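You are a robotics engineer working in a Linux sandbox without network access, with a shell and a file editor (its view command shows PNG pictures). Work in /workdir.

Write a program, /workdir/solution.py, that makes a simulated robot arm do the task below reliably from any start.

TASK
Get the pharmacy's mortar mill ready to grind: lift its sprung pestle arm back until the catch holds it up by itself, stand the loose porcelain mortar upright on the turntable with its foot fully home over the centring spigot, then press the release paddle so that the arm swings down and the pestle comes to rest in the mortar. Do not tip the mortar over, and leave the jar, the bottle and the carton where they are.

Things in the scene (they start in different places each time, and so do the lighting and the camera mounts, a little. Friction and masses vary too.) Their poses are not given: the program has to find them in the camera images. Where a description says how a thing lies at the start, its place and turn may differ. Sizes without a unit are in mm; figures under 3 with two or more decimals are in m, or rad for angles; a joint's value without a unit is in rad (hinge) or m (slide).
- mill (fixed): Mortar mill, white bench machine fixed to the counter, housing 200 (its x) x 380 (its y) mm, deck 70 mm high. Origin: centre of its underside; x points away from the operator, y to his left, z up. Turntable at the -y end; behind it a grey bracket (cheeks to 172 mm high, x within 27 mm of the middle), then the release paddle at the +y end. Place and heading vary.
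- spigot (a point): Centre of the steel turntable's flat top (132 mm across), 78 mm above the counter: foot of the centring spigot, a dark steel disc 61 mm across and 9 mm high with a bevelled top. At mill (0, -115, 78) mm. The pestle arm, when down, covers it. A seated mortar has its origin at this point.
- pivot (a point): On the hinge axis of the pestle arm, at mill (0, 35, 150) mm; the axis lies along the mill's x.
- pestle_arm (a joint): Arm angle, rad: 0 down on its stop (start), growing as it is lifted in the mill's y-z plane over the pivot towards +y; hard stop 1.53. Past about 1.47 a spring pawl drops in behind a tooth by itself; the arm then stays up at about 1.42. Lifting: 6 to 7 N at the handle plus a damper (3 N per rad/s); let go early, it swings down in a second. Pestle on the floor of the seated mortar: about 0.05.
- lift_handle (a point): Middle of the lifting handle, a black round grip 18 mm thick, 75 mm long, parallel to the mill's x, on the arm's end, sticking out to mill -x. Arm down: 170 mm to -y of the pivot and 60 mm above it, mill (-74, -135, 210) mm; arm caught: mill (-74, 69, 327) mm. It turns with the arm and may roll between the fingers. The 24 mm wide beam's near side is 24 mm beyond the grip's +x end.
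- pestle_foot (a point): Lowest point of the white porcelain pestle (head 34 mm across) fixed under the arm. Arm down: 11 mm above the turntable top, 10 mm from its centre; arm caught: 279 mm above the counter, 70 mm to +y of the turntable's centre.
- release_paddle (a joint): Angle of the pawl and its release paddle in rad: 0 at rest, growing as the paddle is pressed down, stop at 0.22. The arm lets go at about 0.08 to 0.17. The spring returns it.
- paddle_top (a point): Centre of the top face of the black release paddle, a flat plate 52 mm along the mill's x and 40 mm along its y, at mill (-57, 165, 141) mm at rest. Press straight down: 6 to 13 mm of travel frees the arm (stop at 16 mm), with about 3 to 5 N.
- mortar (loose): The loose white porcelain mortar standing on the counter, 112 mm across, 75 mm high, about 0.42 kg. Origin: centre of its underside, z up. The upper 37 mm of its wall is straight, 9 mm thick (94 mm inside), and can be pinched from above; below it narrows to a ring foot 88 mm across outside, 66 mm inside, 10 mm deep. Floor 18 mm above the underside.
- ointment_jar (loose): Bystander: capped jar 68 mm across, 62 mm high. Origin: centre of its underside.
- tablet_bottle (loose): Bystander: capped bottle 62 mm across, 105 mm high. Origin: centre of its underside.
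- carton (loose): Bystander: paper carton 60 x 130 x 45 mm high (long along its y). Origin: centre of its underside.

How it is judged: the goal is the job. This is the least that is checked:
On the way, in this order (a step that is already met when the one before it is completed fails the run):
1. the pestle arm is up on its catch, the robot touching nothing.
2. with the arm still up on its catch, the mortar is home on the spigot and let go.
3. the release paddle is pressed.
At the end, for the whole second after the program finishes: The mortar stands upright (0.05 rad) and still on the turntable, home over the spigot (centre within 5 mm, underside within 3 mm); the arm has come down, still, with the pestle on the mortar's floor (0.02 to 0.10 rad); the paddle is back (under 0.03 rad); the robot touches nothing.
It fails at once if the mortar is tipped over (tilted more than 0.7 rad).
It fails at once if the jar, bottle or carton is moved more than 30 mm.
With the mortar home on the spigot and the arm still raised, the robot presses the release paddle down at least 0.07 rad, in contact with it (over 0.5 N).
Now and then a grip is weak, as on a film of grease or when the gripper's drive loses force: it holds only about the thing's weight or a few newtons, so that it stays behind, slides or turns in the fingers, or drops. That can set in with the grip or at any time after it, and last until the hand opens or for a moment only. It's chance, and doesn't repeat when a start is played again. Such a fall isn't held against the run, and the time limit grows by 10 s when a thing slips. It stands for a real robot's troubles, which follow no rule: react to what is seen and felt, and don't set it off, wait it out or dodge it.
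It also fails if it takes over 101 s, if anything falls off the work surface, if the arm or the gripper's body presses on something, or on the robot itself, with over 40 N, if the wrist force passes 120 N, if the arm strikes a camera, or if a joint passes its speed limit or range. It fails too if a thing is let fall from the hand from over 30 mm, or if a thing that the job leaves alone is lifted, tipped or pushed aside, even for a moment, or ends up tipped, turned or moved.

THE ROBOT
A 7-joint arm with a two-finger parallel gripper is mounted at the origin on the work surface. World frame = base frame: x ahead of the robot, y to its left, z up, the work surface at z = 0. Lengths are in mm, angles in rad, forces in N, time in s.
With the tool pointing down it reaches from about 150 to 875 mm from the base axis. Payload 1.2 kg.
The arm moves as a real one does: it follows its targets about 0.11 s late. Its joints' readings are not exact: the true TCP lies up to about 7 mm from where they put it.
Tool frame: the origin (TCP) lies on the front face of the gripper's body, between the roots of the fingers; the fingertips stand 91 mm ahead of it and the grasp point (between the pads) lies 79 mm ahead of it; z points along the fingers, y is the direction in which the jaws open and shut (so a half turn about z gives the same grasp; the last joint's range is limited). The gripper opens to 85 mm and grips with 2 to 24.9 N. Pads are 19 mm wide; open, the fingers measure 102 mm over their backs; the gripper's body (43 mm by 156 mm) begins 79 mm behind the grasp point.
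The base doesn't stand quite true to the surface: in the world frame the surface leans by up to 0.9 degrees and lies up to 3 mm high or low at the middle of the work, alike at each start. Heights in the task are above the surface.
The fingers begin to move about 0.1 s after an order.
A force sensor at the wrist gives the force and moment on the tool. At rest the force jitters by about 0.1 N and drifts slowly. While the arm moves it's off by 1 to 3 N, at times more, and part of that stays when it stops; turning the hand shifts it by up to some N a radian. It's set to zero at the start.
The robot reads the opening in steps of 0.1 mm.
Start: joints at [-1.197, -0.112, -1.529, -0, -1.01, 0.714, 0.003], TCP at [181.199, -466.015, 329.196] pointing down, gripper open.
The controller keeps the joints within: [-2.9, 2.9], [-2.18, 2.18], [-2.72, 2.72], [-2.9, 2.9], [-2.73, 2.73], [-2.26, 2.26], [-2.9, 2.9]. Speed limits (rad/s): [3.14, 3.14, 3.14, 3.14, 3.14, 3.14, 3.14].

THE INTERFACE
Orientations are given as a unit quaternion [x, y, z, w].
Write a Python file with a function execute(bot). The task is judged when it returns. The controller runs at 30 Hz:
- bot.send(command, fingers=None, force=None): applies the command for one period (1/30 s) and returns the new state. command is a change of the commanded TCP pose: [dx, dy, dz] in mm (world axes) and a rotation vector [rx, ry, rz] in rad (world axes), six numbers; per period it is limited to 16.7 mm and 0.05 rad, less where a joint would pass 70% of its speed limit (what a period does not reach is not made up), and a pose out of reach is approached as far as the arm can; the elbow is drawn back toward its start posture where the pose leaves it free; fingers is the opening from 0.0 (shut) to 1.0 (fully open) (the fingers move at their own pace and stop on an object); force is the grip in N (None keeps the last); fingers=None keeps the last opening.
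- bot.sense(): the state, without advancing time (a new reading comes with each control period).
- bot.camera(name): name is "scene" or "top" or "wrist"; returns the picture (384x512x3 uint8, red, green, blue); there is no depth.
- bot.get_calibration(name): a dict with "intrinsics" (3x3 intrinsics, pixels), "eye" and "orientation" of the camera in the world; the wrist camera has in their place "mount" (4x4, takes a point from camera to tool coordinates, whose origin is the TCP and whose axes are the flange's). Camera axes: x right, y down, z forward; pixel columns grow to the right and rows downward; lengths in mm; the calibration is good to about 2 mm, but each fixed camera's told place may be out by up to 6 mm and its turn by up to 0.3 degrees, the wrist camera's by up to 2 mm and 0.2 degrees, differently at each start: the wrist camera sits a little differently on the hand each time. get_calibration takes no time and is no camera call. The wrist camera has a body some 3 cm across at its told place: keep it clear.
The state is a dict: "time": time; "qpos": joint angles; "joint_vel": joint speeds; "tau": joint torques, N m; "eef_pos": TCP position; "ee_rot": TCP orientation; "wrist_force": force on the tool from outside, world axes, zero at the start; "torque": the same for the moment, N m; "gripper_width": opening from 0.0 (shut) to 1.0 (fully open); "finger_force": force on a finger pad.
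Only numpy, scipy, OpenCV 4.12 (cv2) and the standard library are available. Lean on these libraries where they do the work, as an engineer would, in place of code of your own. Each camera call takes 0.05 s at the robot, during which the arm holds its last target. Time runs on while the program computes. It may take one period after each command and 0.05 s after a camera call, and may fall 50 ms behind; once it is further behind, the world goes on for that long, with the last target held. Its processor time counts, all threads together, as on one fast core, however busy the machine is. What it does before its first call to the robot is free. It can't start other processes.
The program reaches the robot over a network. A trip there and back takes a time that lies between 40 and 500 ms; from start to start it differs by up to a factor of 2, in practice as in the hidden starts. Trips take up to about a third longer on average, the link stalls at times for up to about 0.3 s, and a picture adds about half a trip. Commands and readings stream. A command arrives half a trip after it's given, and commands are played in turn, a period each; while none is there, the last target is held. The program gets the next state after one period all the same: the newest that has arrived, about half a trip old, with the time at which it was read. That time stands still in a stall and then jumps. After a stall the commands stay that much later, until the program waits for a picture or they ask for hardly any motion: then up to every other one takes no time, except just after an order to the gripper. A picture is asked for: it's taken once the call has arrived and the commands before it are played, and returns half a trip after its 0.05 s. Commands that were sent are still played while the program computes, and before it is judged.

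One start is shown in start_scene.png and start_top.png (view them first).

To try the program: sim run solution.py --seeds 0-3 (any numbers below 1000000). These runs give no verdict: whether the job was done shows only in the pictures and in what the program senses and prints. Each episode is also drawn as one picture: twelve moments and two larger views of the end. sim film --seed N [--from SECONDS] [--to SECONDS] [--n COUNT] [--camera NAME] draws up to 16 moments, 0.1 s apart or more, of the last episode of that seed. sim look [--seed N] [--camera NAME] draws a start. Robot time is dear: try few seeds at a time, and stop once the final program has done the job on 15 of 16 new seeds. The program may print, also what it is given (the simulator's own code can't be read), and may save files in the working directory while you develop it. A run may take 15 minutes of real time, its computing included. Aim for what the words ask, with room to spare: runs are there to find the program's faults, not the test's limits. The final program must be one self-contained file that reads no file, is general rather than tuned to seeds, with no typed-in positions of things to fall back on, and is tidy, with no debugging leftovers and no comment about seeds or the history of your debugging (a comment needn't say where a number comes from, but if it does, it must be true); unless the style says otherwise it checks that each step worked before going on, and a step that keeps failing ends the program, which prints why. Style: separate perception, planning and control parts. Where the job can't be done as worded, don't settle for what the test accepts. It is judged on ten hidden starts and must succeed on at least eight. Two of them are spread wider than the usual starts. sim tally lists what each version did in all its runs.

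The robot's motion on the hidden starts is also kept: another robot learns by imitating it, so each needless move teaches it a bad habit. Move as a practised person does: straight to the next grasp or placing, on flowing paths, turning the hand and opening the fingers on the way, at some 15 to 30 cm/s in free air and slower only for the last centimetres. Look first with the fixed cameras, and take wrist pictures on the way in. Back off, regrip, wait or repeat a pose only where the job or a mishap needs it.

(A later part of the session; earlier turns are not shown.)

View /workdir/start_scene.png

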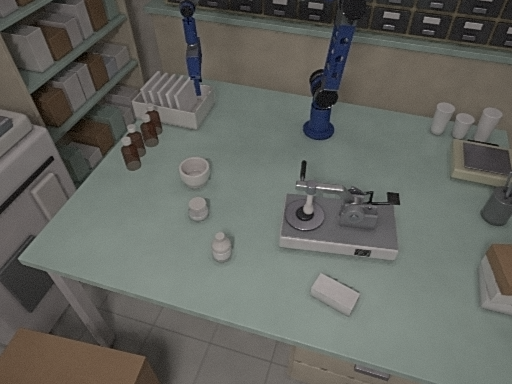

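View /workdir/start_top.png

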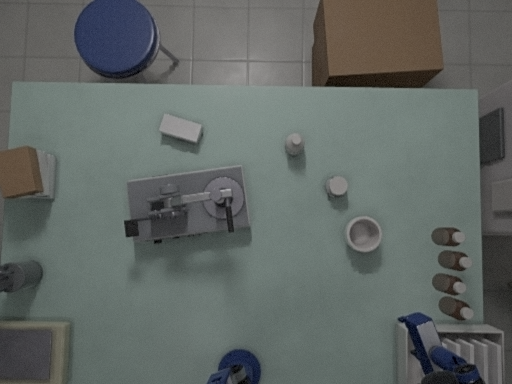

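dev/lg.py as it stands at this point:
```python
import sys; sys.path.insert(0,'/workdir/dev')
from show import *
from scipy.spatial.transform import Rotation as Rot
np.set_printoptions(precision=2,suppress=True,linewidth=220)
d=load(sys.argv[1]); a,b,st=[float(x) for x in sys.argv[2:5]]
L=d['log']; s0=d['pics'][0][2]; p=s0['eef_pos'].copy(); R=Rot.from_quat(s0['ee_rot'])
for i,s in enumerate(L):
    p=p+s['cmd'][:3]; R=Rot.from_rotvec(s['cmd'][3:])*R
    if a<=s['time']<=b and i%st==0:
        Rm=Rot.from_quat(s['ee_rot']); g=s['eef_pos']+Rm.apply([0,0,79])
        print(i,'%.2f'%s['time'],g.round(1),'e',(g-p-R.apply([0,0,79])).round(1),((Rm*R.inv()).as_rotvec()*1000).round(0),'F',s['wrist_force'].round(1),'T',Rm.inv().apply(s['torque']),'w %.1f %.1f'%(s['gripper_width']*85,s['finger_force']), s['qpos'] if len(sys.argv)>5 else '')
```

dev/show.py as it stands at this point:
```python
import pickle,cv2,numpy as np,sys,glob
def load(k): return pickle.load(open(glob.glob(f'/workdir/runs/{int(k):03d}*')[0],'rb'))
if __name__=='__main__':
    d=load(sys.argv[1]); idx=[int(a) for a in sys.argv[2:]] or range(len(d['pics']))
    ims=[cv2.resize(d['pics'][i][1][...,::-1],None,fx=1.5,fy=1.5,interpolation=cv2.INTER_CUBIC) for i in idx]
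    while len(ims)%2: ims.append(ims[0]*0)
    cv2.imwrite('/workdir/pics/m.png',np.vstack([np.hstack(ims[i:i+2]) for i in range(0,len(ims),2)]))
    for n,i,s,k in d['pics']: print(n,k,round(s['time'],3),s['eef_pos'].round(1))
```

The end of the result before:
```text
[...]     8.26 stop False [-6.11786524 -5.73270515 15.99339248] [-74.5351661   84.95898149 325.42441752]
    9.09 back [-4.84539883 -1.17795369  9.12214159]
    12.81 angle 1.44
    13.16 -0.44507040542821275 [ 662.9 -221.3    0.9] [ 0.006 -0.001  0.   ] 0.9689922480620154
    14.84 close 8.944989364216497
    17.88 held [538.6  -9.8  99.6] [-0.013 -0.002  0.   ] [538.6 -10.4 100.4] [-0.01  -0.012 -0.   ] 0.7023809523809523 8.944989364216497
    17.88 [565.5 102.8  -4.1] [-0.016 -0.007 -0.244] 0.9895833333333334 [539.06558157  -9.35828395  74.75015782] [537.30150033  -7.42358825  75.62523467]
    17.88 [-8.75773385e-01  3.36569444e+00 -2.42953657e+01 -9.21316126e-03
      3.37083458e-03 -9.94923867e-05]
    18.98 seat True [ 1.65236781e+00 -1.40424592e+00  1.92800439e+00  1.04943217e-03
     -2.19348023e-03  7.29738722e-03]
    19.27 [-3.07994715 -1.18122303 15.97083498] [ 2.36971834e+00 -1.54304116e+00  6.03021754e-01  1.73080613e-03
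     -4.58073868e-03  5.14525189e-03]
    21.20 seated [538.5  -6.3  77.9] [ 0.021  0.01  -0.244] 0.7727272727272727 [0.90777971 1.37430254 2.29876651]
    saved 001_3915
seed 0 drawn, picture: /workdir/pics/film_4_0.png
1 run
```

```bash
cd /workdir; python3 dev/lg.py 1 3 9.8 2; python3 dev/lg.py 1 13 20.5 2
```

```bash
cd /workdir; python3 dev/lg.py 1 21 24 2 q; python3 dev/show.py 1 1 3 4 5 6 2
```

View /workdir/pics/m.png

View /workdir/pics/film_4_0.png

```text
82 3.33 [453.2 -46.9 261.1] e [ 0.8 -3.   1.9] [-4. -5. -6.] F [-4.8 -1.8  1.7] T [0.35 0.16 0.04] w 50.0 0.0 
84 3.39 [453.1 -47.7 261.1] e [ 0.5 -4.2  2.6] [-4. -5. -8.] F [-5.3 -2.1  2.2] T [0.37 0.17 0.03] w 50.0 0.0 
86 3.46 [453.3 -47.  261.3] e [ 0.3 -4.7  4.7] [-4. -6. -7.] F [-5.3 -1.4  2. ] T [0.34 0.17 0.04] w 50.0 0.0 
88 3.52 [453.3 -46.4 261.3] e [-0.3 -6.2  8.2] [-3. -6. -6.] F [-4.8 -1.5  1.6] T [0.34 0.16 0.03] w 50.0 0.0 
90 3.59 [453.5 -45.6 260.7] e [-0.9 -8.3 12.6] [-1. -7. -4.] F [-5.2 -1.4  1.8] T [0.35 0.17 0.04] w 50.0 0.0 
92 3.67 [454.  -43.8 258.7] e [ -1.4 -10.   16.6] [-0. -7. -3.] F [-5.1 -1.9  1.8] T [0.36 0.17 0.03] w 50.0 0.0 
94 3.73 [454.7 -41.7 256. ] e [ -1.8 -11.5  20.1] [ 1. -8. -3.] F [-5.6 -2.   1.9] T [0.35 0.16 0.04] w 50.0 0.0 
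96 3.79 [455.5 -38.7 251.3] e [ -2.1 -12.4  21.5] [ 1. -8. -2.] F [-5.  -2.2  2.1] T [0.35 0.16 0.03] w 50.0 0.0 
98 3.87 [456.4 -34.8 244.6] e [ -2.3 -12.4  21. ] [-0. -7. -2.] F [-4.8 -1.7  1.5] T [0.35 0.17 0.03] w 50.0 0.0 
100 3.92 [457.1 -32.  240. ] e [ -2.6 -13.7  22.3] [-1. -6. -2.] F [-4.9 -1.5  1.1] T [0.35 0.16 0.03] w 50.0 0.0 
102 3.99 [458.3 -27.6 233.1] e [ -2.5 -13.2  20.8] [-2. -6. -2.] F [-5.1 -1.1  2.2] T [0.35 0.17 0.04] w 50.0 0.0 
104 4.06 [459.3 -23.7 226.9] e [ -2.3 -12.5  19.2] [-3. -6. -2.] F [-4.9 -1.8  2.4] T [0.34 0.17 0.05] w 50.0 0.0 
106 4.12 [460.4 -19.7 221. ] e [ -1.8 -10.7  16.4] [-4. -5. -2.] F [-4.9 -2.5  1.6] T [0.36 0.16 0.03] w 50.0 0.0 
108 4.19 [461.3 -15.9 215.6] e [-1.2 -8.  12.5] [-4. -5. -2.] F [-4.9 -2.2  1.6] T [0.35 0.17 0.02] w 50.0 0.0 
110 4.27 [462.1 -11.9 210.5] e [-0.5 -4.5  8. ] [-5. -5. -1.] F [-4.8 -2.1  1.6] T [0.36 0.15 0.04] w 50.0 0.0 
112 4.33 [462.6  -8.9 207.5] e [ 0.  -1.5  5.1] [-5. -5.  1.] F [-5.4 -1.7  1.4] T [0.36 0.17 0.03] w 50.0 0.0 
114 4.39 [462.9  -6.5 206. ] e [0.3 0.9 3.6] [-5. -6.  4.] F [-5.1 -1.3  1. ] T [0.37 0.15 0.02] w 50.0 0.0 
116 4.46 [463.1  -6.4 205.3] e [0.5 1.  2.8] [-5. -6.  3.] F [-4.7 -1.5  1.6] T [0.33 0.15 0.04] w 50.0 0.0 
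118 4.53 [463.4  -7.4 205.1] e [0.9 0.  2.6] [-6. -7.  0.] F [-5.1 -1.6  1.5] T [0.37 0.17 0.03] w 50.0 0.0 
120 4.60 [463.5  -8.2 205. ] e [ 0.9 -0.8  2.6] [-6. -7. -2.] F [-4.8 -1.5  1.8] T [0.34 0.16 0.05] w 46.4 0.0 
122 4.66 [463.5  -9.1 205. ] e [ 0.9 -1.7  2.6] [-5. -6. -4.] F [-5.  -1.7  1.9] T [0.34 0.16 0.04] w 39.9 0.0 
124 4.72 [463.6  -9.9 204.9] e [ 1.1 -2.5  2.5] [-6. -7. -5.] F [-4.7 -1.9  1.5] T [0.38 0.15 0.04] w 31.7 0.0 
126 4.79 [463.5  -9.4 205. ] e [ 0.9 -2.   2.6] [-5. -7. -4.] F [-5.2 -1.6  1.7] T [0.34 0.17 0.04] w 23.0 0.0 
128 4.86 [463.9  -7.9 205.9] e [ 1.3 -0.5  3.5] [-4. -8. -1.] F [-6.8 -6.1  7.4] T [0.36 0.32 0.01] w 17.6 24.9 
130 4.92 [463.9  -7.9 206. ] e [ 1.3 -0.5  3.6] [-2. -8. -3.] F [-5.  -0.8  4.8] T [-0.14  0.17 -0.01] w 17.6 24.9 
132 5.00 [463.9  -8.  206. ] e [ 1.3 -0.6  3.3] [-1. -8. -3.] F [-4.5  0.1  5.7] T [-0.38  0.1  -0.  ] w 17.6 24.9 
134 5.06 [463.9  -7.9 206. ] e [ 1.2 -1.1  2.1] [ 3. -9. -2.] F [-5.2 -2.2  6.7] T [-0.17  0.17 -0.  ] w 17.6 24.9 
136 5.12 [463.9  -7.9 206. ] e [ 0.9 -2.5 -1.3] [ 17. -13.  -2.] F [-5.5 -2.1  7. ] T [-0.21  0.16  0.  ] w 17.6 24.9 
138 5.20 [463.9  -7.9 205.9] e [ 0.2 -5.3 -7.5] [ 44. -19.  -3.] F [-4.9 -1.7  8. ] T [-0.43  0.1  -0.02] w 17.6 24.9 
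140 5.26 [463.9  -7.9 205.9] e [ -0.8  -9.4 -16.1] [ 77. -26.  -4.] F [-4.6 -2.2  8.5] T [-0.51  0.1  -0.07] w 17.6 24.9 
142 5.33 [463.8  -7.9 206.1] e [ -2.1 -14.8 -25.9] [105. -31.  -6.] F [-4.  -2.1  0.7] T [-0.06 -0.1  -0.13] w 17.6 24.9 
144 5.40 [463.9  -7.5 207.9] e [ -3.5 -20.6 -34.1] [119. -31.  -8.] F [-4.9 -3.6 -5. ] T [ 0.69 -0.1  -0.19] w 17.6 25.0 
146 5.46 [464.4  -5.4 213.2] e [ -4.7 -25.4 -38.4] [133. -33.  -9.] F [-5.7 -6.2 -4. ] T [ 0.98 -0.1  -0.22] w 17.6 25.0 
148 5.52 [465.1  -2.2 220.8] e [ -5.8 -29.6 -40. ] [142. -35.  -9.] F [-6.2 -8.  -3.4] T [ 1.31 -0.09 -0.23] w 17.6 25.0 
150 5.59 [466.2   3.  231.4] e [ -6.6 -32.4 -38. ] [136. -32.  -9.] F [-6.1 -8.2 -4.4] T [ 1.74 -0.18 -0.23] w 17.6 25.0 
152 5.67 [467.6   9.2 242. ] e [ -7.4 -34.8 -35.4] [128. -29.  -9.] F [ -4.2 -10.1  -4.4] T [ 2.15 -0.28 -0.23] w 17.6 25.0 
154 5.72 [468.8  14.4 249.9] e [ -8.4 -38.7 -34.9] [132. -29.  -9.] F [ -4.4 -12.1  -4.7] T [ 2.41 -0.28 -0.22] w 17.6 25.0 
156 5.80 [470.6  22.4 260.7] e [ -8.9 -40.3 -30.9] [125. -28. -10.] F [ -4.5 -12.1  -4.9] T [ 2.48 -0.31 -0.2 ] w 17.6 24.9 
158 5.86 [472.2  29.1 268.6] e [ -9.9 -43.5 -29.1] [130. -29. -11.] F [ -4.9 -13.2  -4. ] T [ 2.54 -0.33 -0.19] w 17.6 24.9 
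160 5.92 [474.1  37.3 277. ] e [-10.5 -45.8 -26.1] [129. -28. -11.] F [ -4.5 -13.5  -2. ] T [ 2.59 -0.36 -0.19] w 17.6 24.9 
162 5.99 [476.   45.9 284.9] e [-11.2 -47.8 -22.8] [128. -27. -11.] F [ -3.6 -13.3  -2. ] T [ 2.59 -0.48 -0.18] w 17.6 24.9 
164 6.06 [478.2  55.  292.1] e [-11.8 -49.7 -19.5] [127. -26. -12.] F [ -4.3 -14.5  -0.8] T [ 2.65 -0.47 -0.2 ] w 17.6 24.9 
166 6.12 [480.4  64.4 298.6] e [-12.4 -51.4 -16.1] [125. -25. -13.] F [ -5.3 -14.9   0.8] T [ 2.72 -0.42 -0.19] w 17.6 24.9 
168 6.19 [482.7  74.3 304.5] e [-12.9 -52.9 -12.5] [124. -24. -13.] F [ -5.8 -16.2   2.4] T [ 2.79 -0.38 -0.18] w 17.6 24.9 
170 6.26 [485.1  84.5 309.8] e [-13.3 -54.2  -8.8] [124. -24. -15.] F [ -6.8 -16.3   3.8] T [ 2.82 -0.33 -0.19] w 17.6 24.9 
172 6.33 [487.6  95.  314.3] e [-13.7 -55.2  -5.1] [123. -23. -16.] F [ -7.  -16.5   6.2] T [ 2.9  -0.27 -0.18] w 17.6 24.9 
174 6.40 [490.5 107.3 318.5] e [-13.6 -54.3  -0.8] [115. -21. -17.] F [ -7.  -15.7   6.5] T [ 2.97 -0.19 -0.18] w 17.6 24.9 
176 6.46 [492.9 117.1 321.2] e [-13.8 -54.8   2.5] [115. -21. -18.] F [ -7.1 -15.7   8.1] T [ 3.01 -0.13 -0.17] w 17.6 24.9 
178 6.53 [496.  129.9 323.8] e [-12.8 -50.2   5.8] [ 96. -17. -19.] F [ -8.2 -15.8  10.8] T [ 3.07 -0.05 -0.16] w 17.6 24.9 
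180 6.60 [498.8 141.3 325.3] e [-11.5 -44.7   8.1] [ 75. -12. -19.] F [ -7.8 -14.8  12.2] T [ 3.12  0.01 -0.16] w 17.6 24.9 
182 6.67 [501.5 152.3 326. ] e [ -9.7 -37.2   9.4] [ 50.  -7. -19.] F [ -6.7 -13.   14. ] T [ 3.06  0.1  -0.14] w 17.6 24.9 
184 6.72 [503.7 161.2 326.1] e [ -7.9 -30.    9.9] [ 29.  -3. -17.] F [ -6.8 -11.3  15.7] T [ 2.91  0.15 -0.12] w 17.6 24.9 
186 6.79 [505.6 169.2 325.8] e [ -6.2 -22.8   9.8] [  9.   1. -15.] F [-7.1 -9.9 15.4] T [ 2.77  0.17 -0.1 ] w 17.6 24.9 
188 6.87 [507.  175.2 325.3] e [ -4.8 -17.1   9.4] [ -6.   3. -14.] F [-6.8 -8.4 15.7] T [ 2.59  0.16 -0.08] w 17.6 24.9 
190 6.92 [507.7 177.8 325.1] e [ -4.2 -14.6   9.1] [-13.   4. -13.] F [-6.9 -7.9 15.1] T [ 2.5   0.15 -0.07] w 17.6 24.9 
192 6.99 [508.1 179.3 324.9] e [ -3.8 -13.2   9. ] [-17.   4. -12.] F [-6.2 -7.9 14.4] T [ 2.42  0.15 -0.09] w 17.6 24.9 
194 7.06 [508.2 180.1 324.8] e [ -3.9 -13.5   9.2] [-15.   4. -12.] F [-6.4 -7.9 13.8] T [ 2.38  0.13 -0.08] w 17.6 24.9 
196 7.12 [508.3 180.2 324.8] e [ -4.3 -14.9   9.5] [ -9.   2. -12.] F [-6.6 -8.1 13.6] T [ 2.34  0.14 -0.08] w 17.6 24.9 
198 7.19 [508.3 180.4 324.8] e [ -4.6 -16.3   9.9] [ -4.   1. -12.] F [-6.3 -8.  13.4] T [ 2.31  0.14 -0.09] w 17.6 24.9 
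200 7.25 [508.4 180.9 324.7] e [ -4.9 -17.3  10.2] [ -1.   0. -13.] F [-6.5 -8.1 12.8] T [ 2.34  0.13 -0.09] w 17.6 24.9 
202 7.33 [508.8 182.3 324.5] e [ -4.9 -17.5  10.4] [ -1.   0. -13.] F [-6.1 -8.1 13.8] T [ 2.41  0.14 -0.09] w 17.6 24.9 
204 7.39 [509.2 183.8 324.3] e [ -5.  -17.6  10.6] [ -0.   0. -13.] F [-6.6 -7.8 14.6] T [ 2.4   0.14 -0.09] w 17.6 24.9 
206 7.46 [509.6 185.7 324. ] e [ -4.9 -17.3  10.8] [  0.  -0. -13.] F [-6.6 -7.3 14.4] T [ 2.37  0.16 -0.09] w 17.6 24.9 
208 7.53 [510.1 187.7 323.6] e [ -4.8 -16.7  10.9] [ -0.  -0. -12.] F [-6.2 -6.8 14.4] T [ 2.34  0.18 -0.08] w 17.6 24.9 
210 7.58 [510.5 189.1 323.4] e [ -4.8 -16.9  11.1] [  2.  -1. -12.] F [-5.9 -6.8 14.3] T [ 2.31  0.18 -0.09] w 17.6 24.9 
212 7.66 [511.  191.3 322.9] e [ -4.7 -16.3  11.2] [  2.  -1. -12.] F [-6.4 -6.4 14.6] T [ 2.28  0.2  -0.08] w 17.6 24.9 
214 7.72 [511.5 193.3 322.5] e [ -4.6 -15.8  11.3] [  2.  -2. -11.] F [-6.7 -5.7 14.4] T [ 2.19  0.23 -0.07] w 17.6 24.9 
216 7.79 [511.9 194.9 322.2] e [ -4.5 -15.7  11.5] [  2.  -2. -11.] F [-6.  -5.9 14.6] T [ 2.28  0.17 -0.07] w 17.6 24.9 
218 7.86 [512.2 196.1 321.9] e [ -4.6 -16.1  11.8] [  2.  -2. -11.] F [-5.9 -6.8 15.4] T [ 2.35  0.17 -0.08] w 17.6 24.9 
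220 7.92 [512.6 197.5 321.5] e [ -4.7 -16.1  11.9] [  1.  -2. -12.] F [-6.2 -6.2 15.4] T [ 2.4   0.16 -0.08] w 17.6 24.9 
222 7.99 [513.  199.1 321.2] e [ -4.7 -16.1  12.2] [  1.  -2. -12.] F [-6.7 -6.8 15.1] T [ 2.35  0.19 -0.09] w 17.6 24.9 
224 8.05 [513.3 200.7 320.7] e [ -4.7 -16.   12.3] [  3.  -2. -11.] F [-6.1 -5.7 15.1] T [ 2.35  0.18 -0.09] w 17.6 24.9 
226 8.12 [513.8 202.5 320.3] e [ -4.6 -15.5  12.4] [  1.  -2. -11.] F [-6.5 -5.8 15.7] T [ 2.34  0.19 -0.07] w 17.6 24.9 
228 8.18 [514.1 204.  319.8] e [ -4.3 -14.6  12.2] [ -2.  -1. -11.] F [-6.2 -5.8 15.7] T [ 2.35  0.21 -0.08] w 17.6 24.9 
230 8.26 [514.6 205.9 319.3] e [ -3.9 -12.8  11.7] [ -8.  -0. -11.] F [-5.7 -5.7 16. ] T [ 2.34  0.21 -0.08] w 17.6 24.9 
232 8.33 [515.  207.7 318.8] e [ -3.4 -10.9  11.1] [-15.   1. -10.] F [-6.  -5.9 16.6] T [ 2.35  0.21 -0.07] w 17.6 24.9 
234 8.40 [515.3 208.7 318.5] e [-2.8 -8.7 10.5] [-22.   3. -10.] F [-6.1 -5.  16.3] T [ 2.28  0.22 -0.06] w 17.6 24.9 
236 8.46 [515.3 208.9 318.4] e [-2.2 -6.   9.6] [-34.   6. -10.] F [-6.  -5.1 16.2] T [ 2.3   0.2  -0.06] w 17.6 24.9 
238 8.53 [515.3 208.8 318.5] e [-1.3 -2.5  8.6] [-49.  10. -10.] F [-6.4 -5.4 15.9] T [ 2.29  0.2  -0.06] w 17.6 24.9 
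240 8.59 [515.4 208.7 318.4] e [-0.3  1.2  7.4] [-60.  13. -10.] F [-6.  -4.6 14.7] T [ 2.1   0.23 -0.05] w 17.6 24.9 
242 8.66 [515.1 207.8 318.7] e [0.4 3.9 6.6] [-65.  13.  -8.] F [-6.3 -4.4 14.6] T [ 2.01  0.29 -0.03] w 17.6 24.9 
244 8.72 [514.5 205.2 319.6] e [0.6 5.  6.3] [-67.  14.  -8.] F [-5.9 -3.8 14.8] T [ 1.91  0.35 -0.02] w 17.6 24.9 
246 8.79 [513.7 202.  320.5] e [0.8 5.6 6.1] [-67.  14.  -7.] F [-6.3 -3.8 14. ] T [ 1.78  0.4  -0.  ] w 17.6 24.9 
248 8.86 [512.8 198.6 321.5] e [0.8 5.7 6. ] [-65.  13.  -7.] F [-7.1 -3.8 13.1] T [ 1.65  0.42 -0.01] w 17.6 24.9 
250 8.93 [512.  195.2 322.4] e [0.7 4.8 6.1] [-60.  12.  -6.] F [-7.4 -3.9 13.6] T [ 1.51  0.46 -0.  ] w 17.6 24.9 
252 8.98 [511.7 193.8 322.7] e [0.6 4.6 6.1] [-47.   7.  -5.] F [-7.  -1.1 12.4] T [1.11 0.55 0.04] w 17.6 24.9 
254 9.07 [511.6 193.4 322.7] e [0.6 4.5 6. ] [-27.  -3.   0.] F [-4.7 -1.4  8.5] T [0.77 0.13 0.04] w 17.6 24.9 
256 9.12 [511.6 193.3 322.6] e [0.6 4.4 5.9] [-14.  -7.   2.] F [-3.4 -0.   9.6] T [ 0.62 -0.01  0.02] w 17.6 24.9 
258 9.18 [511.5 193.  322.6] e [0.5 4.  5.9] [-5. -9.  2.] F [-3.9  1.   9.1] T [0.36 0.12 0.03] w 17.6 24.9 
260 9.26 [511.6 193.1 322.6] e [0.5 4.2 5.8] [ -2. -11.   3.] F [-3.7  0.7  9.5] T [0.47 0.08 0.04] w 17.6 24.9 
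262 9.33 [511.8 193.5 321.7] e [0.8 4.5 5. ] [  1. -13.   4.] F [-3.5 -1.3 -2. ] T [-0.23  0.05  0.03] w 18.6 0.0 
264 9.39 [510.4 192.8 318.8] e [-0.6  3.8  2.1] [-1. -6.  5.] F [-5.9 -1.4 -1.8] T [-0.18  0.18  0.05] w 23.8 0.0 
266 9.45 [510.4 191.9 318.2] e [-0.7  2.9  1.4] [-1. -4.  5.] F [-5.1 -2.1 -1.1] T [-0.11  0.15  0.04] w 30.8 0.0 
268 9.53 [510.4 190.5 317.8] e [-0.7  1.2  0.2] [-3. -2.  4.] F [-5.1 -2.2 -1.6] T [-0.11  0.18  0.03] w 38.3 0.0 
270 9.60 [511.1 189.2 317.9] e [-0.2 -1.  -1.8] [-3. -3.  3.] F [-4.8 -2.2 -0.8] T [-0.13  0.16  0.04] w 39.5 0.0 
272 9.66 [511.6 187.8 318. ] e [ 0.  -3.8 -5.5] [-4. -3.  1.] F [-4.9 -2.4 -1.1] T [-0.13  0.14  0.03] w 37.7 0.0 
274 9.72 [512.  186.  318.2] e [ -0.1  -7.8 -10.8] [-5. -2. -1.] F [-4.9 -2.6 -1.7] T [-0.09  0.11  0.04] w 36.5 0.0 
276 9.78 [511.4 186.1 318.5] e [ -1.3 -10.2 -16.9] [-6. -1. -2.] F [-5.3 -1.8 -1.8] T [-0.16  0.16  0.04] w 36.1 0.0 
364 13.18 [ 644.8 -266.8  133. ] e [ 1.  -1.2  2.7] [-6. -6.  2.] F [-3.9 -0.7  0. ] T [0.08 0.1  0.03] w 36.1 0.0 
366 13.25 [ 644.8 -266.7  132.8] e [ 0.9 -1.2  2.9] [-6. -5.  2.] F [-4.  -0.9  0.1] T [0.08 0.12 0.02] w 36.1 0.0 
368 13.32 [ 644.7 -266.7  132.7] e [ 1.  -1.1  4.2] [-6. -5.  2.] F [-3.9 -1.2 -0. ] T [0.08 0.11 0.03] w 36.1 0.0 
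370 13.38 [ 644.8 -266.7  132.6] e [ 1.4 -0.8  7.3] [-7. -5.  2.] F [-4.  -0.9 -0.2] T [0.08 0.11 0.02] w 36.1 0.0 
372 13.45 [ 644.8 -266.7  132.2] e [ 2.  -0.2 11.9] [-8. -5.  2.] F [-4.4 -0.6  0.4] T [0.09 0.12 0.03] w 36.1 0.0 
374 13.52 [ 644.7 -266.6  130.8] e [ 2.5  0.5 16.9] [-9. -6.  2.] F [-4.3 -0.2  0.5] T [0.08 0.13 0.03] w 36.1 0.0 
376 13.58 [ 644.6 -266.4  127.7] e [ 3.   1.2 21. ] [-9. -6.  2.] F [-3.9 -0.9  0.3] T [0.08 0.11 0.02] w 36.1 0.0 
378 13.65 [ 644.2 -266.5  122.8] e [ 3.1  1.5 23.4] [-9. -6.  3.] F [-4.4 -0.7 -0.2] T [0.08 0.11 0.03] w 36.1 0.0 
380 13.72 [ 643.6 -266.8  116.4] e [ 2.7  1.4 24.4] [-8. -5.  4.] F [-4.3 -0.3 -0.2] T [0.06 0.11 0.02] w 36.1 0.0 
382 13.78 [ 642.7 -267.5  109.2] e [ 2.   0.8 24.4] [-7. -4.  3.] F [-4.2 -0.7  0.5] T [0.08 0.11 0.02] w 36.1 0.0 
384 13.85 [ 641.9 -268.5  101.7] e [ 1.2 -0.3 24.3] [-6. -4.  2.] F [-4.5 -0.6  0.4] T [0.08 0.12 0.03] w 36.1 0.0 
386 13.93 [ 641.4 -269.4   93.5] e [ 0.7 -1.2 23.2] [-6. -4.  2.] F [-4.4 -1.6  0.2] T [0.1  0.11 0.02] w 36.1 0.0 
388 13.97 [ 641.3 -269.3   88.1] e [ 0.6 -1.2 24.1] [-5. -4.  2.] F [-4.9 -0.7  1.3] T [0.08 0.12 0.03] w 36.1 0.0 
390 14.06 [ 641.3 -269.4   79. ] e [ 0.6 -1.3 19.8] [-5. -4.  2.] F [-4.3 -0.1  0.2] T [0.08 0.11 0.03] w 36.1 0.0 
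392 14.12 [ 641.3 -269.4   72.9] e [ 0.5 -1.2 16.5] [-5. -4.  2.] F [-3.8 -1.   0.2] T [0.07 0.11 0.02] w 36.1 0.0 
394 14.18 [ 641.1 -269.3   66.7] e [ 0.3 -1.2 11.5] [-5. -4.  2.] F [-4.2 -0.7  0. ] T [0.09 0.11 0.02] w 36.1 0.0 
396 14.25 [ 641.  -269.3   62.1] e [ 0.2 -1.2  7.2] [-5. -3.  1.] F [-4.  -0.8 -0.2] T [0.07 0.1  0.03] w 36.1 0.0 
398 14.32 [ 641.1 -269.3   59.1] e [ 0.3 -1.2  4.3] [-5. -4.  1.] F [-4.3 -0.7  0. ] T [0.08 0.1  0.02] w 36.1 0.0 
400 14.38 [ 641.2 -269.4   57.6] e [ 0.4 -1.2  2.8] [-5. -4.  1.] F [-4.1 -1.1 -0.3] T [0.08 0.1  0.02] w 36.1 0.0 
402 14.45 [ 641.4 -269.5   57.3] e [ 0.7 -1.4  2.5] [-5. -5.  1.] F [-4.2 -1.  -0.1] T [0.08 0.1  0.02] w 36.1 0.0 
404 14.52 [ 641.5 -269.5   57.3] e [ 0.8 -1.4  2.5] [-6. -5.  1.] F [-4.2 -0.9  0.1] T [0.09 0.1  0.01] w 35.5 0.0 
406 14.58 [ 641.6 -269.6   57.3] e [ 0.9 -1.4  2.5] [-6. -5.  1.] F [-4.  -0.7 -0.3] T [0.09 0.11 0.02] w 29.9 0.0 
408 14.66 [ 641.7 -269.6   57.4] e [ 0.9 -1.5  2.5] [-6. -6.  1.] F [-4.3 -1.  -0.1] T [0.09 0.11 0.02] w 20.8 0.0 
410 14.72 [ 641.7 -269.6   57.3] e [ 0.9 -1.5  2.5] [-6. -6.  1.] F [-4.2 -1.  -0.1] T [0.09 0.11 0.03] w 12.2 0.0 
412 14.78 [ 641.9 -269.2   57.3] e [ 1.2 -1.1  2.5] [-6. -6.  2.] F [-4.1 -0.8  0.4] T [0.36 0.14 0.02] w 8.9 24.9 
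414 14.84 [ 641.9 -269.2   57.3] e [ 1.2 -1.1  2.5] [-6. -6.  1.] F [-4.1 -1.3  0.3] T [0.29 0.08 0.02] w 8.9 24.9 
416 14.92 [ 641.8 -269.4   57.2] e [ 1.  -1.3  2.3] [-5. -6.  0.] F [-3.4 -0.7  0.2] T [0.05 0.08 0.03] w 8.9 24.9 
418 14.98 [ 641.8 -269.2   57.3] e [ 1.1 -1.1  2. ] [-6. -6. -0.] F [-3.9 -1.   0.5] T [0.27 0.05 0.02] w 8.9 24.9 
420 15.05 [ 641.8 -269.4   57.3] e [ 1.  -1.3  0.7] [-5. -6. -0.] F [-3.5 -0.6  1.3] T [0.09 0.06 0.02] w 8.9 24.9 
422 15.12 [ 641.8 -269.4   57.3] e [ 1.  -1.2 -2.1] [-6. -6. -0.] F [-3.5 -1.   1.1] T [0.19 0.02 0.02] w 8.9 24.9 
424 15.18 [ 641.8 -269.3   57.3] e [ 1.  -1.2 -7.5] [-6. -6. -0.] F [-3.4 -0.7  1.3] T [ 0.16 -0.02  0.02] w 8.9 24.9 
426 15.25 [ 641.7 -269.4   57.3] e [  1.   -1.3 -15.6] [-6. -6. -0.] F [-2.6 -1.   1. ] T [ 0.14 -0.15  0.04] w 8.9 24.9 
428 15.32 [ 639.7 -268.6   57.4] e [ -1.   -0.5 -26.1] [-3.  0.  0.] F [-3.6 -1.2 -1.9] T [ 0.21 -0.12  0.05] w 8.9 24.9 
430 15.39 [ 635.7 -267.3   59.1] e [ -5.    0.8 -36.3] [ 1. 13.  1.] F [-4.3 -1.4 -4.8] T [0.31 0.11 0.02] w 8.9 24.9 
432 15.44 [ 634.  -266.5   63.6] e [ -6.7   1.6 -44.4] [ 4. 19.  2.] F [-4.8 -0.5 -4.5] T [0.3  0.21 0.02] w 8.9 24.9 
434 15.53 [ 636.4 -267.5   77.6] e [ -4.4   0.6 -43.1] [ 1. 12.  5.] F [-4.6 -0.9 -4.6] T [0.27 0.11 0.02] w 8.9 24.9 
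436 15.58 [ 640.1 -269.    90.2] e [ -0.7  -0.9 -43.2] [-3.  1. -1.] F [-3.3 -1.8 -4. ] T [ 0.24 -0.03  0.06] w 8.9 24.9 
438 15.65 [ 641.6 -269.7  105.5] e [  0.9  -1.7 -40.4] [-5. -4. -0.] F [-3.  -2.2 -3.6] T [0.26 0.04 0.03] w 8.9 24.9 
440 15.72 [ 640.9 -269.3  121.3] e [  0.9  -2.5 -36. ] [-5. -2.  1.] F [-3.5 -0.8 -3.3] T [0.24 0.11 0.02] w 8.9 24.9 
442 15.79 [ 641.2 -269.5  134.5] e [  3.   -5.7 -31.9] [-5. -4.  1.] F [-3.4 -0.5 -3.8] T [0.27 0.11 0.03] w 8.9 24.9 
444 15.85 [ 641.6 -269.6  145.7] e [  6.8 -11.7 -26.6] [-5. -6.  0.] F [-3.6 -0.8 -3.6] T [0.27 0.05 0.05] w 8.9 24.9 
446 15.91 [ 641.3 -268.9  156.2] e [ 11.5 -19.5 -18.8] [-5. -7.  1.] F [-3.4 -0.4 -3.8] T [0.27 0.07 0.03] w 8.9 24.9 
448 15.99 [ 639.  -266.2  168.1] e [ 15.1 -27.   -7.7] [-7. -7.  0.] F [-4.  -1.4 -2.8] T [0.26 0.03 0.03] w 8.9 24.9 
450 16.05 [ 636.1 -262.7  174.9] e [ 18.6 -34.4  -1. ] [-9. -7.  3.] F [-4.6 -2.8 -3.4] T [0.47 0.09 0.01] w 8.9 24.9 
452 16.12 [ 632.5 -253.8  180.7] e [ 21.3 -36.5   4.8] [-10. -11.  -1.] F [-2.8 -1.5 -3.4] T [ 0.28 -0.03  0.04] w 8.9 24.9 
454 16.18 [ 627.3 -244.2  182. ] e [ 22.5 -37.9   6.1] [ -7. -10.   0.] F [-3.9 -1.7 -2.8] T [0.28 0.08 0.03] w 8.9 24.9 
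456 16.25 [ 620.8 -232.   182. ] e [ 22.4 -36.6   6.1] [-3. -8.  1.] F [-3.9 -1.8 -3.7] T [0.31 0.12 0.02] w 8.9 24.9 
458 16.32 [ 614.2 -218.4  181.9] e [ 22.1 -34.    6. ] [-2. -8.  2.] F [-3.8 -1.3 -3.7] T [0.33 0.11 0.02] w 8.9 24.9 
460 16.38 [ 608.9 -208.3  181.9] e [ 23.2 -34.8   6. ] [-1. -9.  3.] F [-4.6 -1.3 -3.9] T [0.26 0.1  0.02] w 8.9 24.9 
462 16.40 [ 607.4 -205.5  181.9] e [ 28. -43.   6.] [-1. -9.  3.] F [-4.9 -1.6 -3.4] T [0.25 0.09 0.03] w 8.9 24.9 
464 16.52 [ 596.3 -186.2  182.1] e [ 23.3 -34.6   6.2] [-1. -9.  3.] F [-4.4 -0.3 -3.2] T [0.26 0.12 0.03] w 8.9 24.9 
466 16.58 [ 589.7 -175.5  182.4] e [ 23.  -34.8   6.5] [ 1. -3.  7.] F [-5.5 -0.6 -3.1] T [0.26 0.29 0.02] w 8.9 24.9 
468 16.65 [ 586.6 -166.2  181.5] e [ 26.3 -36.4   5.6] [ 0. -7. 10.] F [-3.6  0.1 -3.6] T [0.12 0.14 0.02] w 8.9 24.9 
470 16.72 [ 582.7 -158.7  181.1] e [ 28.8 -39.9   5.1] [ -3. -14.   4.] F [-2.7 -0.4 -3.9] T [ 0.22 -0.07  0.04] w 8.9 24.9 
472 16.78 [ 574.2 -150.1  180.9] e [ 26.5 -42.    5.2] [-1. -9.  1.] F [-4.3 -0.8 -3.6] T [0.25 0.09 0.02] w 8.9 24.9 
474 16.85 [ 565.5 -141.8  180.7] e [ 23.6 -43.8   5.6] [-5. -2.  1.] F [-4.6 -1.3 -3.5] T [0.33 0.17 0.02] w 8.9 24.9 
476 16.92 [ 559.6 -131.3  180.8] e [ 22.9 -42.1   7.1] [-6. -4.  6.] F [-4.  -1.3 -4.4] T [0.31 0.08 0.02] w 8.9 24.9 
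478 16.98 [ 554.1 -118.6  181. ] e [ 21.7 -36.8   9.6] [-2. -6. -2.] F [-3.5 -1.1 -3.2] T [0.3  0.06 0.06] w 8.9 24.9 
480 17.05 [ 548.4 -106.8  180.8] e [ 19.6 -31.2  12.7] [-2. -6.  5.] F [-3.6 -1.9 -3.1] T [0.28 0.09 0.02] w 8.9 24.9 
482 17.12 [542.6 -95.2 179.8] e [ 17.1 -25.3  15.2] [-2. -6.  9.] F [-4.4 -0.5 -2.6] T [0.26 0.15 0.02] w 8.9 24.9 
484 17.18 [538.  -85.7 177.7] e [ 15.5 -21.   16.6] [-1. -6. 12.] F [-4.5  0.4 -3.7] T [0.15 0.16 0.01] w 8.9 24.9 
486 17.24 [534.  -80.6 175.1] e [ 14.1 -20.3  16.9] [-3. -6.  9.] F [-4.2 -1.4 -3.4] T [0.28 0.11 0.02] w 8.9 24.9 
488 17.32 [529.5 -74.3 170.9] e [ 11.4 -17.1  14.8] [-4. -5.  6.] F [-4.3 -0.9 -3.7] T [0.25 0.13 0.03] w 8.9 24.9 
490 17.39 [525.6 -68.3 166.3] e [  8.4 -12.8  11.4] [-4. -5.  5.] F [-3.8 -0.9 -3.9] T [0.23 0.11 0.01] w 8.9 24.9 
492 17.45 [522.8 -64.3 163.2] e [ 6.1 -9.4  8.6] [-4. -4.  4.] F [-4.6 -1.  -4.3] T [0.25 0.14 0.02] w 8.9 24.9 
494 17.52 [520.2 -60.5 160.2] e [ 3.5 -5.7  5.7] [-4. -3.  5.] F [-4.2 -0.1 -4.6] T [0.23 0.15 0.02] w 8.9 24.9 
496 17.58 [518.6 -57.9 158.2] e [ 1.8 -3.1  3.7] [-5. -3.  4.] F [-4.4 -0.3 -4.2] T [0.21 0.15 0.02] w 8.9 24.9 
498 17.66 [517.8 -56.6 157.2] e [ 1.  -1.7  2.7] [-5. -4.  3.] F [-4.5 -0.5 -4. ] T [0.22 0.14 0.03] w 8.9 24.9 
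500 17.93 [517.5 -57.  156.9] e [ 0.7 -2.3  2.6] [-5. -5.  0.] F [-4.  -0.5 -3.4] T [0.23 0.11 0.02] w 8.9 24.9 
502 18.01 [517.3 -57.9 156.8] e [ 0.6 -3.3  3.5] [-5. -6. -2.] F [-4.1 -0.7 -3.5] T [0.22 0.11 0.02] w 8.9 24.9 
504 18.07 [517.2 -58.8 156.8] e [ 0.5 -4.4  5.8] [-3. -7. -4.] F [-4.  -0.2 -3.3] T [0.23 0.11 0.02] w 8.9 24.9 
506 18.14 [517.  -59.4 156.6] e [ 0.4 -5.5  8.7] [-4. -8. -8.] F [-4.3 -1.3 -3.3] T [0.29 0.09 0.02] w 8.9 24.9 
508 18.21 [517.1 -57.9 156. ] e [ 0.5 -4.3 11.1] [ -1. -10.  -9.] F [-4.7 -1.4 -4. ] T [0.28 0.09 0.02] w 8.9 24.9 
510 18.27 [517.2 -56.2 154.8] e [ 0.6 -2.8 12.3] [ -1. -11.  -4.] F [-4.2 -0.9 -3.4] T [0.24 0.13 0.02] w 8.9 24.9 
512 18.34 [517.7 -55.2 152.4] e [ 1.  -1.9 11.8] [ -2. -11.   1.] F [-4.  -1.2 -3.4] T [0.22 0.1  0.02] w 8.9 24.9 
514 18.41 [517.5 -54.5 149.2] e [ 0.9 -1.2 10.3] [-4. -9. -0.] F [-4.1 -0.9 -3.4] T [0.23 0.11 0.02] w 8.9 24.9 
516 18.48 [517.3 -54.1 146.2] e [ 0.6 -0.8  8.9] [-5. -7. -0.] F [-3.8 -0.7 -3.9] T [0.23 0.11 0.01] w 8.9 24.9 
518 18.54 [517.3 -54.  143.8] e [ 0.6 -0.6  8.3] [-5. -6.  1.] F [-4.2 -0.7 -3.4] T [0.22 0.12 0.03] w 8.9 24.9 
520 18.61 [517.4 -54.  141.8] e [ 0.7 -0.7  7.9] [-5. -6.  1.] F [-4.4 -0.7 -3.9] T [0.22 0.11 0.02] w 8.9 24.9 
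522 18.68 [517.4 -54.3 140.2] e [ 0.8 -1.   8. ] [-5. -5.  0.] F [-3.9 -0.6 -3.7] T [0.22 0.11 0.02] w 8.9 24.9 
524 18.74 [517.5 -54.4 138.5] e [ 0.9 -1.1  8. ] [-5. -5.  6.] F [-4.3 -0.5 -3.1] T [0.1  0.17 0.03] w 8.9 24.9 
526 18.80 [517.4 -54.  136.9] e [ 0.8 -0.7  8. ] [-5. -5.  6.] F [-4.3 -0.3 -3.8] T [0.22 0.13 0.02] w 8.9 24.9 
528 18.88 [517.6 -54.  135.2] e [ 0.9 -0.7  8. ] [-5. -5.  3.] F [-4.6 -1.  -0.6] T [0.05 0.19 0.02] w 8.9 24.9 
530 18.94 [518.2 -54.6 134.8] e [ 1.6 -1.2  9.1] [-5. -7.  8.] F [-4.6 -1.   1.9] T [-0.2   0.37 -0.06] w 8.9 25.0 
532 19.01 [518.3 -54.8 134.2] e [ 1.7 -1.5  9.1] [-6. -8.  7.] F [-5.9 -2.2  4.1] T [-0.06  0.47 -0.09] w 8.9 25.1 
534 19.07 [518.9 -54.9 133.2] e [ 2.3 -1.5  8.1] [-6. -9.  5.] F [-6.  -2.5 13.1] T [-0.    0.47 -0.07] w 8.9 25.2 
536 19.14 [519.  -54.8 133.2] e [ 2.3 -1.5  8.1] [ -6. -10.   5.] F [-7.1 -1.7 11.2] T [-0.02  0.7  -0.07] w 8.9 25.2 
538 19.21 [519.  -54.9 133.1] e [ 2.3 -1.5  8. ] [ -6. -10.   5.] F [-7.3 -1.7 11.6] T [ 0.02  0.76 -0.06] w 8.9 25.2 
540 19.27 [519.  -54.8 133.2] e [ 2.3 -1.5  8.1] [ -6. -10.   5.] F [-7.5 -1.6 11.9] T [ 0.04  0.77 -0.07] w 8.9 25.2 
542 19.35 [519.  -54.8 133.2] e [ 2.3 -1.5  8.1] [ -6. -10.   5.] F [-7.5 -1.6 11.8] T [ 0.04  0.78 -0.07] w 8.9 25.2 
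544 19.41 [519.  -54.9 133.1] e [ 2.3 -1.5  8. ] [ -6. -10.   5.] F [-7.6 -1.5 12. ] T [ 0.02  0.79 -0.07] w 8.9 25.2 
546 19.68 [519.  -54.9 133.2] e [ 2.3 -1.5  8. ] [ -6. -10.   5.] F [-7.6 -1.6 11.8] T [ 0.04  0.8  -0.07] w 8.9 25.2 
548 19.75 [519.  -54.9 133.2] e [ 2.3 -1.5  8.1] [ -6. -10.   5.] F [-7.6 -1.7 11.7] T [ 0.03  0.8  -0.07] w 8.9 25.2 
550 19.82 [518.9 -54.8 133.1] e [ 2.3 -1.5  8. ] [ -6. -10.   5.] F [-7.6 -1.7 12. ] T [ 0.04  0.81 -0.06] w 8.9 25.2 
552 19.89 [522.4 -55.  130.5] e [ 5.8 -1.7  5.4] [ -7. -20.  -0.] F [-2.6 -1.1 -0.8] T [ 0.01 -0.02  0.03] w 13.5 0.0 
554 19.95 [519.5 -54.9 128.8] e [ 2.9 -1.5  3.6] [ -6. -11.  -1.] F [-4.5 -1.3 -0.1] T [0.07 0.14 0.02] w 20.1 0.0 
556 20.02 [518.  -54.7 127.6] e [ 1.4 -1.4  2.1] [-6. -7. -1.] F [-4.1 -0.5 -0.6] T [0.06 0.13 0.03] w 28.5 0.0 
558 20.08 [519.3 -54.9 127.3] e [ 2.7 -1.5  0.3] [ -6. -11.   0.] F [-4.1 -0.7 -0.6] T [0.05 0.1  0.02] w 34.1 0.0 
560 20.15 [519.  -54.8 127.2] e [ 2.4 -1.4 -3. ] [ -6. -10.   1.] F [-3.9 -1.1  0. ] T [0.07 0.12 0.03] w 35.5 0.0 
562 20.22 [518.4 -54.7 127.2] e [ 1.7 -1.4 -8.1] [-6. -9.  1.] F [-4.2 -0.9 -0. ] T [0.06 0.11 0.02] w 35.9 0.0 
564 20.29 [516.7 -54.6 127. ] e [  0.1  -1.3 -14.7] [-6. -4.  1.] F [-4.  -0.9 -0.1] T [0.07 0.1  0.02] w 35.9 0.0 
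566 20.36 [514.8 -54.4 128. ] e [ -1.9  -1.1 -20.9] [-5.  2.  1.] F [-4.7 -1.  -1. ] T [0.07 0.13 0.02] w 36.1 0.0 
568 20.42 [514.6 -54.3 131.7] e [ -2.   -1.  -24.5] [-5.  3.  2.] F [-4.  -0.7 -0.7] T [0.06 0.11 0.01] w 36.1 0.0 
570 20.48 [515.7 -54.4 138.8] e [ -0.9  -1.1 -24.7] [-5. -0.  2.] F [-4.3 -0.9 -0.4] T [0.07 0.1  0.03] w 36.1 0.0
```

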